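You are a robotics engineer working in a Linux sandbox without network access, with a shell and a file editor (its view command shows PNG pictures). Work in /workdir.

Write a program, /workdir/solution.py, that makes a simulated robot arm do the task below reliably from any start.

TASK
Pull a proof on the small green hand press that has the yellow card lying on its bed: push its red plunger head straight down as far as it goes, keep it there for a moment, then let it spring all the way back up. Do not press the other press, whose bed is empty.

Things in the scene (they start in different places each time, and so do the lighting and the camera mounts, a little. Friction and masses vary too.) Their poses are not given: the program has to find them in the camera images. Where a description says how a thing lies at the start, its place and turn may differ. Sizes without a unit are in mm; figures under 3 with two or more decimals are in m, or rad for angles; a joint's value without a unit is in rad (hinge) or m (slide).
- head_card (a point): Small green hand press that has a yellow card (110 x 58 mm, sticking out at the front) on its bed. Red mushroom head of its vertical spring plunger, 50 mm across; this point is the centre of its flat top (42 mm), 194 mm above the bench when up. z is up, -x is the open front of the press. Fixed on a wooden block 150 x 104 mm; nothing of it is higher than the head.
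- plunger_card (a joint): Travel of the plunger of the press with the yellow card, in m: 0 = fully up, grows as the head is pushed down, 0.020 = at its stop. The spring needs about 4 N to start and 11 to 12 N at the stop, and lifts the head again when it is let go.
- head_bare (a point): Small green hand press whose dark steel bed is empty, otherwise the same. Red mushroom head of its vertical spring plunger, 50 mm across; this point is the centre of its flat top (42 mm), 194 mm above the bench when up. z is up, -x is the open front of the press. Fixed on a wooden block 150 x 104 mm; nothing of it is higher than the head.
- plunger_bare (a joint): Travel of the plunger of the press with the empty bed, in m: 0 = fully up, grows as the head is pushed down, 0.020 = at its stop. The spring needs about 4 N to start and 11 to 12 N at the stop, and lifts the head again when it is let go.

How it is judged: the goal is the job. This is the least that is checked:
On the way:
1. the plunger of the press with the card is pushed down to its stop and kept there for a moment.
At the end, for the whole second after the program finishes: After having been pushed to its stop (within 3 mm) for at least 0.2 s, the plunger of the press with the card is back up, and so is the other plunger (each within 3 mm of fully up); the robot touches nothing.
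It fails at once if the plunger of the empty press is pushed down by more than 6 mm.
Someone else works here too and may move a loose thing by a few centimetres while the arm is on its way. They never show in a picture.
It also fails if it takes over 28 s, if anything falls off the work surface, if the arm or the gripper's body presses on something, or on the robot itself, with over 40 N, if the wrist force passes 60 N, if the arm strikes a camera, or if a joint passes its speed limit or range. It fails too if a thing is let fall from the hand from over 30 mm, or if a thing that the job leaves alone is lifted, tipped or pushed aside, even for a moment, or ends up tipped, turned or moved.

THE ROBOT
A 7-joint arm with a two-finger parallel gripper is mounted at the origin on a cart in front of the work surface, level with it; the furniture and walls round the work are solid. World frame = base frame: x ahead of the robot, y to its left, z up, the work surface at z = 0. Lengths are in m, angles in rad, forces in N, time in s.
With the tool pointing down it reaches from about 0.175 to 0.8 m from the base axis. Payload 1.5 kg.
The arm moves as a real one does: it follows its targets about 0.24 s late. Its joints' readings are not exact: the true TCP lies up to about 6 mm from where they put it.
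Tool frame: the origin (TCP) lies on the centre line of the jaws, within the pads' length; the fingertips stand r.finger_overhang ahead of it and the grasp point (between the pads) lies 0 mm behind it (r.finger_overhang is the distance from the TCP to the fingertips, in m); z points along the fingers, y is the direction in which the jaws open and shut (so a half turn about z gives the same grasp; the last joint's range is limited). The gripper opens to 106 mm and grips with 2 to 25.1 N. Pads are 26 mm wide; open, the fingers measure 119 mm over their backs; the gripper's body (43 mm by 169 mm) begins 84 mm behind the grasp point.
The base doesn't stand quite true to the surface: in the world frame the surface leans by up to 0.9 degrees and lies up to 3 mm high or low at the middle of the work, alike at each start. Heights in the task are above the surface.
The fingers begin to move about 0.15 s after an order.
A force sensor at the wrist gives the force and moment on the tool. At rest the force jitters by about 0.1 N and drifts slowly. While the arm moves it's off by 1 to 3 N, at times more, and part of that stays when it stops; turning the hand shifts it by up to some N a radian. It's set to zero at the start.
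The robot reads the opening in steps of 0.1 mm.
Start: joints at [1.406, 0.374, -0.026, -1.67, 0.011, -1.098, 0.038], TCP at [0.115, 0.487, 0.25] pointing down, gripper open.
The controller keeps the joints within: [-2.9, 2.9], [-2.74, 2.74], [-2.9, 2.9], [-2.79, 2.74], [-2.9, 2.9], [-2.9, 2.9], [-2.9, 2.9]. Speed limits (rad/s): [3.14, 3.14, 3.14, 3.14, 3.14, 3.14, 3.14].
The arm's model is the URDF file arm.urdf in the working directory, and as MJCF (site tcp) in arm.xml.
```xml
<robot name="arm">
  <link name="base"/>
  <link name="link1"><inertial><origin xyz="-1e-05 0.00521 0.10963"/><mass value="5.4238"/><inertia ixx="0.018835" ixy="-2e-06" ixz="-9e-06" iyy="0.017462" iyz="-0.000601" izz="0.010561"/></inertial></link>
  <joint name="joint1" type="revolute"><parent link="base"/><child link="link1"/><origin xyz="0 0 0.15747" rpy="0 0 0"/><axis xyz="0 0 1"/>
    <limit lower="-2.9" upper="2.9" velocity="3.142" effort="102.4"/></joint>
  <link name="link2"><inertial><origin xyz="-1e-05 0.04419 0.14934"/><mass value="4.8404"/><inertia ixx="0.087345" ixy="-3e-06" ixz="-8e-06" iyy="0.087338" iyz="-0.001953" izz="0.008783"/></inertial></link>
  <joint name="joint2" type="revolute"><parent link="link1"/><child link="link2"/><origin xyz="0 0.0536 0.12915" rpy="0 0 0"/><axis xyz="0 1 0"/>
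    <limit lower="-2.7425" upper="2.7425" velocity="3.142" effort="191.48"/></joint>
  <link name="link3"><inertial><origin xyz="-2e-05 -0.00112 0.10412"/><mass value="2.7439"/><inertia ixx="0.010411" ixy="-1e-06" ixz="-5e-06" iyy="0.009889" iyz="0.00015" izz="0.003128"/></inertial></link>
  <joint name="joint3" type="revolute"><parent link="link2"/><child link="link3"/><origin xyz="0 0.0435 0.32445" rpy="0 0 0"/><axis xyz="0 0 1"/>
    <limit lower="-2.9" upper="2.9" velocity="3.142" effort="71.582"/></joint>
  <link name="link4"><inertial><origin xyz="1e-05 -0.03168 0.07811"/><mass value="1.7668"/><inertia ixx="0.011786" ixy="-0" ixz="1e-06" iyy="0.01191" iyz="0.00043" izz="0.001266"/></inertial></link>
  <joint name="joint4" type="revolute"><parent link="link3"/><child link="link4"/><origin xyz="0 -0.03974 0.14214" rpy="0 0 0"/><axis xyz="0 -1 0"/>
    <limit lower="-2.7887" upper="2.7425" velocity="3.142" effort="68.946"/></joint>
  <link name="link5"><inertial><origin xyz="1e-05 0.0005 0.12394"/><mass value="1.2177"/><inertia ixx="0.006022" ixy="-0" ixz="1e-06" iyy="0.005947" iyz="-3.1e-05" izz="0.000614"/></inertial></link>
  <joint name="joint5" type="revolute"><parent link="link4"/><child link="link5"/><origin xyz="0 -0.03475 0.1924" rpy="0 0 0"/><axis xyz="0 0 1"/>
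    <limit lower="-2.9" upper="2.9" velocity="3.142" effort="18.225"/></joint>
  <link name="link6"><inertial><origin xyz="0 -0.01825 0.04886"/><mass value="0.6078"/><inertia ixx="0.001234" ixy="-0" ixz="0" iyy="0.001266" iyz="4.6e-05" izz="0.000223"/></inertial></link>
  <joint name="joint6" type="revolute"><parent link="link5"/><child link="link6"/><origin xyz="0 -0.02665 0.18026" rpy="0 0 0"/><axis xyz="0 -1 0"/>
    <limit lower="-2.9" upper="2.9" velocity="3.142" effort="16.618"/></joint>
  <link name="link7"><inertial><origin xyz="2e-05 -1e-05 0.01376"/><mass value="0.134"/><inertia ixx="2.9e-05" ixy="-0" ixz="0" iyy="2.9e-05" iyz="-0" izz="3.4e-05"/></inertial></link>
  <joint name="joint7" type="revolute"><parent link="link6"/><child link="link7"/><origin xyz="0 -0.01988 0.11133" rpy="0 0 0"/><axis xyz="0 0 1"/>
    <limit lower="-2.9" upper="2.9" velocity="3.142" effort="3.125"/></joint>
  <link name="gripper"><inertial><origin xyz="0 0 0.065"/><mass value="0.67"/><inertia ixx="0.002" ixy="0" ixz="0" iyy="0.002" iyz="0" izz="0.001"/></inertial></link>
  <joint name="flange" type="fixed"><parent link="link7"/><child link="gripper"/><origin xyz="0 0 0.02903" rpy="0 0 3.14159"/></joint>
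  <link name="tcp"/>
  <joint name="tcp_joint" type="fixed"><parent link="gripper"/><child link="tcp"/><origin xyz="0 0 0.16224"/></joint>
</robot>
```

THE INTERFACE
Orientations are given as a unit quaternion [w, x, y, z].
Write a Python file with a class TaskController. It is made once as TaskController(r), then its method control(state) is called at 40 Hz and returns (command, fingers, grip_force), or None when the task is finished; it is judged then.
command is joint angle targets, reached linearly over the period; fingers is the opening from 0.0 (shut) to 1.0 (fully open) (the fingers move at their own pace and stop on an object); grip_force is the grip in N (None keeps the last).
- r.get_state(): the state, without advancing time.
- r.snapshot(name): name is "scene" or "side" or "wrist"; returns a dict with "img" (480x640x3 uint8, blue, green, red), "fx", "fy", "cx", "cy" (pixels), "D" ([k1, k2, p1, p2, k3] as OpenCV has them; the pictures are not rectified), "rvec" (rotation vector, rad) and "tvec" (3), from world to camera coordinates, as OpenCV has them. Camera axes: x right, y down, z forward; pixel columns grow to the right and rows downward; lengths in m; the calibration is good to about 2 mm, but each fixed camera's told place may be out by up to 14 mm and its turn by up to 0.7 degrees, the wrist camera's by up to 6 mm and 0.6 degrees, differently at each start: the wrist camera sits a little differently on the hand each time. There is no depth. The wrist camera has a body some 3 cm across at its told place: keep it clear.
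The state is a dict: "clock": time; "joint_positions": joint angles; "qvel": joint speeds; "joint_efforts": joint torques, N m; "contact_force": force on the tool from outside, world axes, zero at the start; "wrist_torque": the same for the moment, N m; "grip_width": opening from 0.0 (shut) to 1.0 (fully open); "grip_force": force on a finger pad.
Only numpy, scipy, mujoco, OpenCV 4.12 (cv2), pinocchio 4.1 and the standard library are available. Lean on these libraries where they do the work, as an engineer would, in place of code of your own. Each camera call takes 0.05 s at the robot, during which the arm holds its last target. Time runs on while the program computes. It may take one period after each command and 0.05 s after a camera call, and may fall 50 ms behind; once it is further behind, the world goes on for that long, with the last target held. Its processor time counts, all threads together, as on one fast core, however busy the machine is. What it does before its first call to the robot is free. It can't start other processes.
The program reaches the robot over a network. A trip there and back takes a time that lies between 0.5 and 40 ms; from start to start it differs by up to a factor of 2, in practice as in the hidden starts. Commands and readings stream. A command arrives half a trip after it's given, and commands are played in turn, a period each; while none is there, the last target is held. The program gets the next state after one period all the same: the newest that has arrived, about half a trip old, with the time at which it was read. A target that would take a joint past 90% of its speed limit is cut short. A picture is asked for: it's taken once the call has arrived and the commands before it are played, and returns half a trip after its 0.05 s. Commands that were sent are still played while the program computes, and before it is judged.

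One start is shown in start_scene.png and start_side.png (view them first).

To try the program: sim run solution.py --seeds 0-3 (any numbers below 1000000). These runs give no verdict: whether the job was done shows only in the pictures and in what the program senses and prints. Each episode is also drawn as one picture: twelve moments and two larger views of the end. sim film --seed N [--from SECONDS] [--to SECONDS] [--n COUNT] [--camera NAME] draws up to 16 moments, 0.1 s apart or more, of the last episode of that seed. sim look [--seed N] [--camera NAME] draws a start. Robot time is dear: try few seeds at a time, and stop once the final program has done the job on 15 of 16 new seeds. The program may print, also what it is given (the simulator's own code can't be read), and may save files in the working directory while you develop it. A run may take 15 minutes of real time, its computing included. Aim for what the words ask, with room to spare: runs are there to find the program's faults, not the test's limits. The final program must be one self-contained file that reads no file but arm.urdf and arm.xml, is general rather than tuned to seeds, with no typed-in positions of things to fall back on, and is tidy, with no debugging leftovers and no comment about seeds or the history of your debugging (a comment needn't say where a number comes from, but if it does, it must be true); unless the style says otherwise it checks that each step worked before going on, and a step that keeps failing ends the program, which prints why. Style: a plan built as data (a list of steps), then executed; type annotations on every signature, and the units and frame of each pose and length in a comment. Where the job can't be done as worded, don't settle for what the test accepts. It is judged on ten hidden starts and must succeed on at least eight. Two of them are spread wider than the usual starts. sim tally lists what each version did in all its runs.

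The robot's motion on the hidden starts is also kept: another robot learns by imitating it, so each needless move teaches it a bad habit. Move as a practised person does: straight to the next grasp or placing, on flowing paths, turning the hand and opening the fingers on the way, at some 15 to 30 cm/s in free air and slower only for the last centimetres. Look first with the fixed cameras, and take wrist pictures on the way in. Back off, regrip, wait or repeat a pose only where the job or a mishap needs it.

View /workdir/start_scene.png

View /workdir/start_side.png

```bash
cd /workdir; ls -la; cat arm.xml; sim --help; nproc
```

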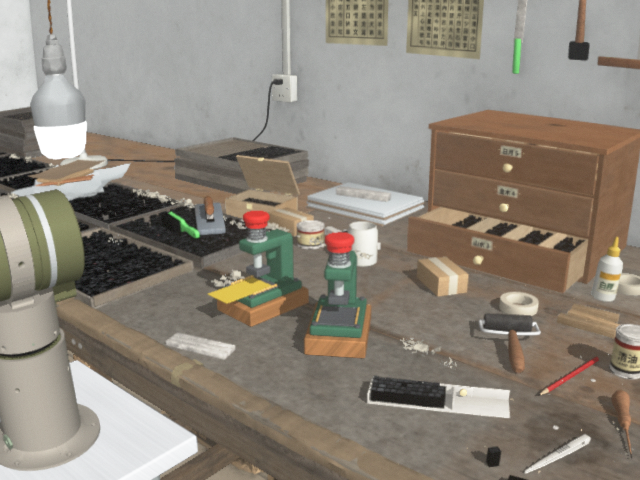

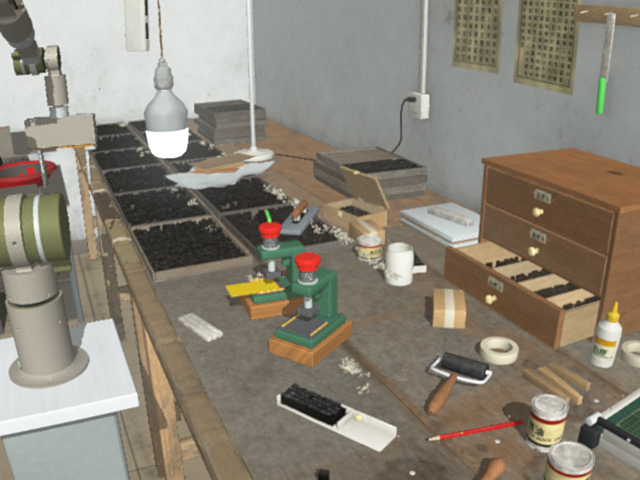

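```text
total 952
drwxr-xr-x  3 agent agent   4096 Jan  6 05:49 .
drwxr-xr-x 23 root  root    4096 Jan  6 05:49 ..
-rw-r--r--  1 agent agent   3473 Jan  1  1970 arm.urdf
-rw-r--r--  1 agent agent   2411 Jan  1  1970 arm.xml
drwxr-xr-x  2 agent agent   4096 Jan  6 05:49 pics
-rw-r--r--  1 agent agent 460687 Jan  1  1970 start_scene.png
-rw-r--r--  1 agent agent 491338 Jan  1  1970 start_side.png
<mujoco model="arm">
  <compiler angle="radian" eulerseq="XYZ"/>
  <worldbody>
    <body name="link1" pos="0 0 0.15747" euler="0 0 0">
      <joint name="joint1" axis="0 0 1" range="-2.9 2.9" armature="1.29"/>
      <inertial pos="-1e-05 0.00521 0.10963" mass="5.4238" fullinertia="0.018835 0.017462 0.010561 -2e-06 -9e-06 -0.000601"/>
      <body name="link2" pos="0 0.0536 0.12915" euler="0 0 0">
        <joint name="joint2" axis="0 1 0" range="-2.7425 2.7425" armature="3.12"/>
        <inertial pos="-1e-05 0.04419 0.14934" mass="4.8404" fullinertia="0.087345 0.087338 0.008783 -3e-06 -8e-06 -0.001953"/>
        <body name="link3" pos="0 0.0435 0.32445" euler="0 0 0">
          <joint name="joint3" axis="0 0 1" range="-2.9 2.9" armature="0.628"/>
          <inertial pos="-2e-05 -0.00112 0.10412" mass="2.7439" fullinertia="0.010411 0.009889 0.003128 -1e-06 -5e-06 0.00015"/>
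          <body name="link4" pos="0 -0.03974 0.14214" euler="0 0 0">
            <joint name="joint4" axis="0 -1 0" range="-2.7887 2.7425" armature="0.602"/>
            <inertial pos="1e-05 -0.03168 0.07811" mass="1.7668" fullinertia="0.011786 0.01191 0.001266 -0 1e-06 0.00043"/>
            <body name="link5" pos="0 -0.03475 0.1924" euler="0 0 0">
              <joint name="joint5" axis="0 0 1" range="-2.9 2.9" armature="0.112"/>
              <inertial pos="1e-05 0.0005 0.12394" mass="1.2177" fullinertia="0.006022 0.005947 0.000614 -0 1e-06 -3.1e-05"/>
              <body name="link6" pos="0 -0.02665 0.18026" euler="0 0 0">
                <joint name="joint6" axis="0 -1 0" range="-2.9 2.9" armature="0.106"/>
                <inertial pos="0 -0.01825 0.04886" mass="0.6078" fullinertia="0.001234 0.001266 0.000223 -0 0 4.6e-05"/>
                <body name="link7" pos="0 -0.01988 0.11133" euler="0 0 0">
                  <joint name="joint7" axis="0 0 1" range="-2.9 2.9" armature="0.00628"/>
                  <inertial pos="2e-05 -1e-05 0.01376" mass="0.134" fullinertia="2.9e-05 2.9e-05 3.4e-05 -0 0 -0"/>
                  <body name="gripper" pos="0 0 0.02903" euler="0 0 3.14159">
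                    <inertial pos="0 0 0.065" mass="0.67" diaginertia="0.002 0.002 0.001"/>
                    <site name="tcp" pos="0 0 0.16224"/>
                  </body>
                </body>
              </body>
            </body>
          </body>
        </body>
      </body>
    </body>
  </worldbody>
</mujoco>usage: sim [-h] {run,look,film,tally} ...

positional arguments:
  {run,look,film,tally}

options:
  -h, --help            show this help message and exit
4
```

```bash
cd /workdir; sim run --help; sim look --help; sim film --help; for s in 1 2 3 4 5 6; do sim look --seed $s; done; ls pics
```

```text
usage: sim run [-h] [--seeds SEEDS] [--film] program

positional arguments:
  program

options:
  -h, --help     show this help message and exit
  --seeds SEEDS
  --film
usage: sim look [-h] [--seed SEED] [--camera CAMERA]

options:
  -h, --help       show this help message and exit
  --seed SEED
  --camera CAMERA
usage: sim film [-h] [--seed SEED] [--from START] [--to STOP] [--n N]
                [--camera CAMERA]

options:
  -h, --help       show this help message and exit
  --seed SEED
  --from START
  --to STOP
  --n N
  --camera CAMERA
picture: /workdir/pics/look_1.png
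picture: /workdir/pics/look_2.png
picture: /workdir/pics/look_3.png
picture: /workdir/pics/look_4.png
picture: /workdir/pics/look_5.png
picture: /workdir/pics/look_6.png
look_1.png
look_2.png
look_3.png
look_4.png
look_5.png
look_6.png
```

```bash
cd /workdir; python3 -c "
import cv2,numpy as np
ims=[cv2.imread(f'pics/look_{i}.png') for i in range(1,7)]
print(ims[0].shape)
cv2.imwrite('pics/m.png',np.vstack([np.hstack(ims[i:i+2]) for i in (0,2,4)]))
"; sim look --seed 1 --camera wrist
```

View /workdir/pics/m.png

```text
(480, 640, 3)
picture: /workdir/pics/look_7.png
```

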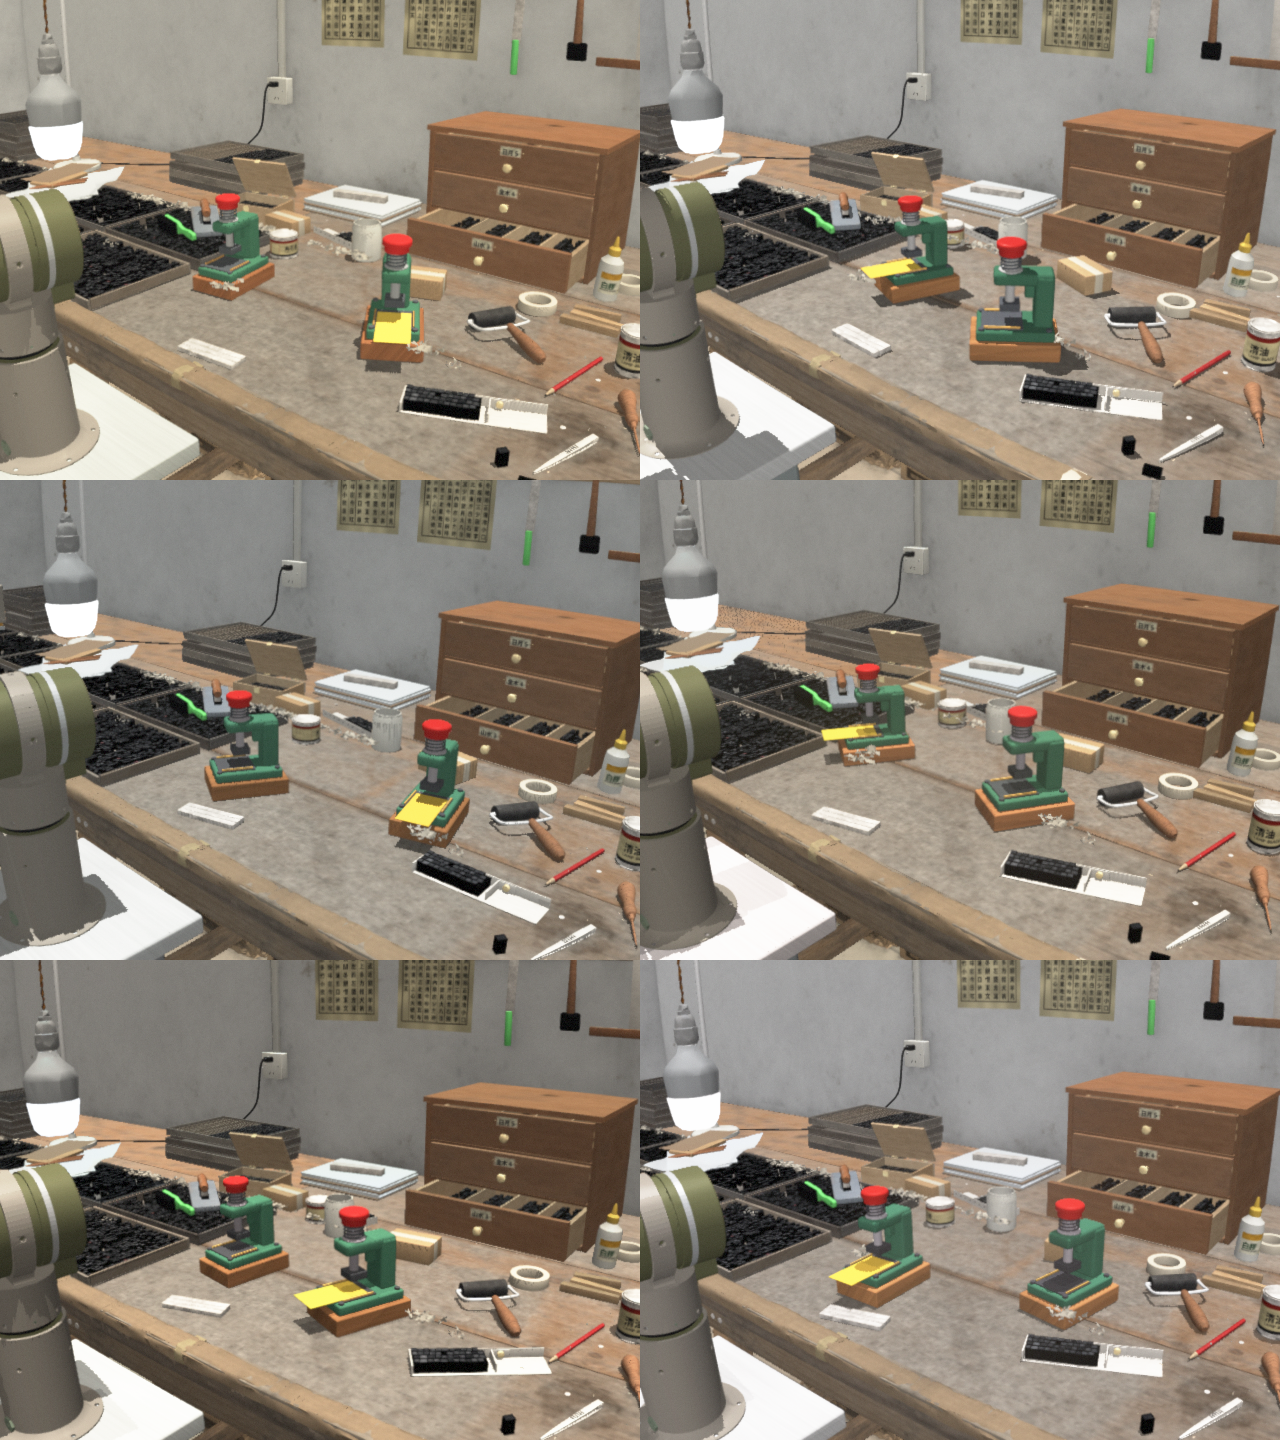

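```bash
cd /workdir; mkdir -p dev; cat > dev/cap.py <<'E'
import pickle, time, numpy as np
class TaskController:
    def __init__(s, r):
        s.r=r
    def control(s, st):
        d={n:s.r.snapshot(n) for n in ("scene","side","wrist")}
        d['state']=st
        print(st, s.r.finger_overhang, [a for a in dir(s.r) if not a.startswith('_')])
        for n in ("scene","side","wrist"): print(n,{k:v for k,v in d[n].items() if k!='img'})
        pickle.dump(d,open(f'/workdir/dev/cap_{time.time_ns()}.pkl','wb'))
        return None
E
sim run dev/cap.py --seeds 0-3; ls dev pics
```

View /workdir/pics/look_7.png

```text
seed 0: ran (1.49 s)
  peaks (forces smoothed over 0.04 s; joint_speed as a share of its limit): {'wrist_N': 0.22, 'joint_speed': 0.0}
  printed:
    {'clock': 0.0, 'joint_positions': array([ 1.40655967,  0.38072957, -0.02507881, -1.67659867,  0.01275819,
           -1.09831492,  0.03780776]), 'qvel': array([-0.00261898,  0.00881869,  0.00053907, -0.00728469,  0.0025193 ,
           -0.00032383,  0.00056048]), 'joint_efforts': array([-4.38180958e-01, -2.35400894e+01, -1.84557717e+00,  9.07998375e+00,
           -6.66754598e-01,  1.77798563e-02,  4.58631863e-03]), 'contact_force': array([0., 0., 0.]), 'wrist_torque': array([-0.00248049, -0.00160448, -0.00373106]), 'grip_force': 0.0, 'grip_width': 0.999528212870353} 0.011 ['PlanningError', 'finger_overhang', 'get_state', 'snapshot']
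    scene {'fx': 658.8275733423557, 'fy': 658.8275733423557, 'cx': 319.1214878723341, 'cy': 240.07149107040286, 'D': array([-0.16159146,  0.        ,  0.        ,  0.        ,  0.        ]), 'rvec': array([ 1.74574991, -0.87019986,  0.55160002]), 'tvec': array([-0.37878462,  0.28805378,  0.89463969])}
    side {'fx': 633.6487797866818, 'fy': 633.6487797866818, 'cx': 316.4434088652465, 'cy': 242.0011963479481, 'D': array([-0.18854975,  0.        ,  0.        ,  0.        ,  0.        ]), 'rvec': array([ 1.90865361, -0.44686288,  0.24341624]), 'tvec': array([-0.50739391,  0.22299451,  1.2056244 ])}
    wrist {'fx': 426.25711981039075, 'fy': 426.25711981039075, 'cx': 323.9955697116521, 'cy': 239.19043543424598, 'D': array([-0.0413973,  0.       ,  0.       ,  0.       ,  0.       ]), 'rvec': array([-2.81865059,  0.32686587,  0.05238409]), 'tvec': array([0.005155  , 0.43533562, 0.54030533])}
seed 1: ran (1.48 s)
  peaks (forces smoothed over 0.04 s; joint_speed as a share of its limit): {'wrist_N': 0.22, 'joint_speed': 0.0}
  printed:
    {'clock': 0.0, 'joint_positions': array([ 1.4065643 ,  0.38073381, -0.02508526, -1.67660327,  0.01275949,
           -1.09830269,  0.03779862]), 'qvel': array([-0.0025167 ,  0.00907843,  0.00187346, -0.00667963,  0.0026071 ,
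           -0.00085472,  0.00076086]), 'joint_efforts': array([-4.37517050e-01, -2.35351493e+01, -1.84320228e+00,  9.08586439e+00,
           -6.62354018e-01,  1.96772013e-02,  4.50896993e-03]), 'contact_force': array([0., 0., 0.]), 'wrist_torque': array([ 0.00368184, -0.00842389,  0.00249229]), 'grip_force': 0.0, 'grip_width': 0.999528212870353} 0.011 ['PlanningError', 'finger_overhang', 'get_state', 'snapshot']
    scene {'fx': 658.8275733423557, 'fy': 658.8275733423557, 'cx': 319.1214878723341, 'cy': 240.07149107040286, 'D': array([-0.16159146,  0.        ,  0.        ,  0.        ,  0.        ]), 'rvec': array([ 1.7608747 , -0.84282282,  0.57472914]), 'tvec': array([-0.38548271,  0.28154356,  0.86530624])}
    side {'fx': 633.6487797866818, 'fy': 633.6487797866818, 'cx': 316.4434088652465, 'cy': 242.0011963479481, 'D': array([-0.18854975,  0.        ,  0.        ,  0.        ,  0.        ]), 'rvec': array([ 1.94972288, -0.43499681,  0.24662374]), 'tvec': array([-0.52248856,  0.19563741,  1.21370099])}
    wrist {'fx': 426.25711981039075, 'fy': 426.25711981039075, 'cx': 323.9955697116521, 'cy': 239.19043543424598, 'D': array([-0.0413973,  0.       ,  0.       ,  0.       ,  0.       ]), 'rvec': array([-2.81867368,  0.32685897,  0.05238027]), 'tvec': array([0.00515827, 0.4353498 , 0.54030759])}
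seed 2: ran (1.48 s)
  peaks (forces smoothed over 0.04 s; joint_speed as a share of its limit): {'wrist_N': 0.22, 'joint_speed': 0.0}
  printed:
    {'clock': 0.0, 'joint_positions': array([ 1.40657052,  0.38073396, -0.02508229, -1.6765991 ,  0.01275446,
           -1.09829898,  0.0378017 ]), 'qvel': array([-0.00148357,  0.00935749,  0.00153746, -0.00779458,  0.00252076,
           -0.0012116 ,  0.00054466]), 'joint_efforts': array([-4.38270079e-01, -2.35396837e+01, -1.85058565e+00,  9.07992987e+00,
           -6.65401204e-01,  1.81151340e-02, -7.57181963e-04]), 'contact_force': array([0., 0., 0.]), 'wrist_torque': array([ 0.00092726,  0.00483757, -0.00263472]), 'grip_force': 0.0, 'grip_width': 0.999528212870353} 0.011 ['PlanningError', 'finger_overhang', 'get_state', 'snapshot']
    scene {'fx': 658.8275733423557, 'fy': 658.8275733423557, 'cx': 319.1214878723341, 'cy': 240.07149107040286, 'D': array([-0.16159146,  0.        ,  0.        ,  0.        ,  0.        ]), 'rvec': array([ 1.767945  , -0.84223877,  0.57610622]), 'tvec': array([-0.38127045,  0.27057763,  0.89680747])}
    side {'fx': 633.6487797866818, 'fy': 633.6487797866818, 'cx': 316.4434088652465, 'cy': 242.0011963479481, 'D': array([-0.18854975,  0.        ,  0.        ,  0.        ,  0.        ]), 'rvec': array([ 1.90624449, -0.42231235,  0.24807179]), 'tvec': array([-0.52167638,  0.24774384,  1.20309079])}
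    wrist {'fx': 426.25711981039075, 'fy': 426.25711981039075, 'cx': 323.9955697116521, 'cy': 239.19043543424598, 'D': array([-0.0413973,  0.       ,  0.       ,  0.       ,  0.       ]), 'rvec': array([-2.81867368,  0.32685897,  0.05238027]), 'tvec': array([0.00517079, 0.43534455, 0.54030652])}
seed 3: ran (1.47 s)
  peaks (forces smoothed over 0.04 s; joint_speed as a share of its limit): {'wrist_N': 0.22, 'joint_speed': 0.0}
  printed:
    {'clock': 0.0, 'joint_positions': array([ 1.40656604,  0.38073313, -0.02508691, -1.67659963,  0.01276572,
           -1.09830512,  0.03780316]), 'qvel': array([-0.00184865,  0.00949553,  0.00098029, -0.00763174,  0.00218191,
           -0.00181118,  0.00045345]), 'joint_efforts': array([-4.33254588e-01, -2.35375741e+01, -1.84800648e+00,  9.07541831e+00,
           -6.65529638e-01,  2.09824927e-02,  5.53999020e-03]), 'contact_force': array([0., 0., 0.]), 'wrist_torque': array([-0.00245043, -0.00340654, -0.00520919]), 'grip_force': 0.0, 'grip_width': 0.999528212870353} 0.011 ['PlanningError', 'finger_overhang', 'get_state', 'snapshot']
    scene {'fx': 658.8275733423557, 'fy': 658.8275733423557, 'cx': 319.1214878723341, 'cy': 240.07149107040286, 'D': array([-0.16159146,  0.        ,  0.        ,  0.        ,  0.        ]), 'rvec': array([ 1.78650426, -0.79968231,  0.58682141]), 'tvec': array([-0.37526467,  0.26949551,  0.88646689])}
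    side {'fx': 633.6487797866818, 'fy': 633.6487797866818, 'cx': 316.4434088652465, 'cy': 242.0011963479481, 'D': array([-0.18854975,  0.        ,  0.        ,  0.        ,  0.        ]), 'rvec': array([ 1.94333675, -0.39829342,  0.28944911]), 'tvec': array([-0.5286629 ,  0.18616273,  1.20783313])}
    wrist {'fx': 426.25711981039075, 'fy': 426.25711981039075, 'cx': 323.9955697116521, 'cy': 239.19043543424598, 'D': array([-0.0413973,  0.       ,  0.       ,  0.       ,  0.       ]), 'rvec': array([-2.81865712,  0.32685253,  0.05238675]), 'tvec': array([0.00516173, 0.43534381, 0.54030359])}
4 run
dev:
cap.py
cap_1799214612619707911.pkl
cap_1799214613572067952.pkl
cap_1799214613897165694.pkl
cap_1799214614878152189.pkl

pics:
look_1.png
look_2.png
look_3.png
look_4.png
look_5.png
look_6.png
look_7.png
m.png
```

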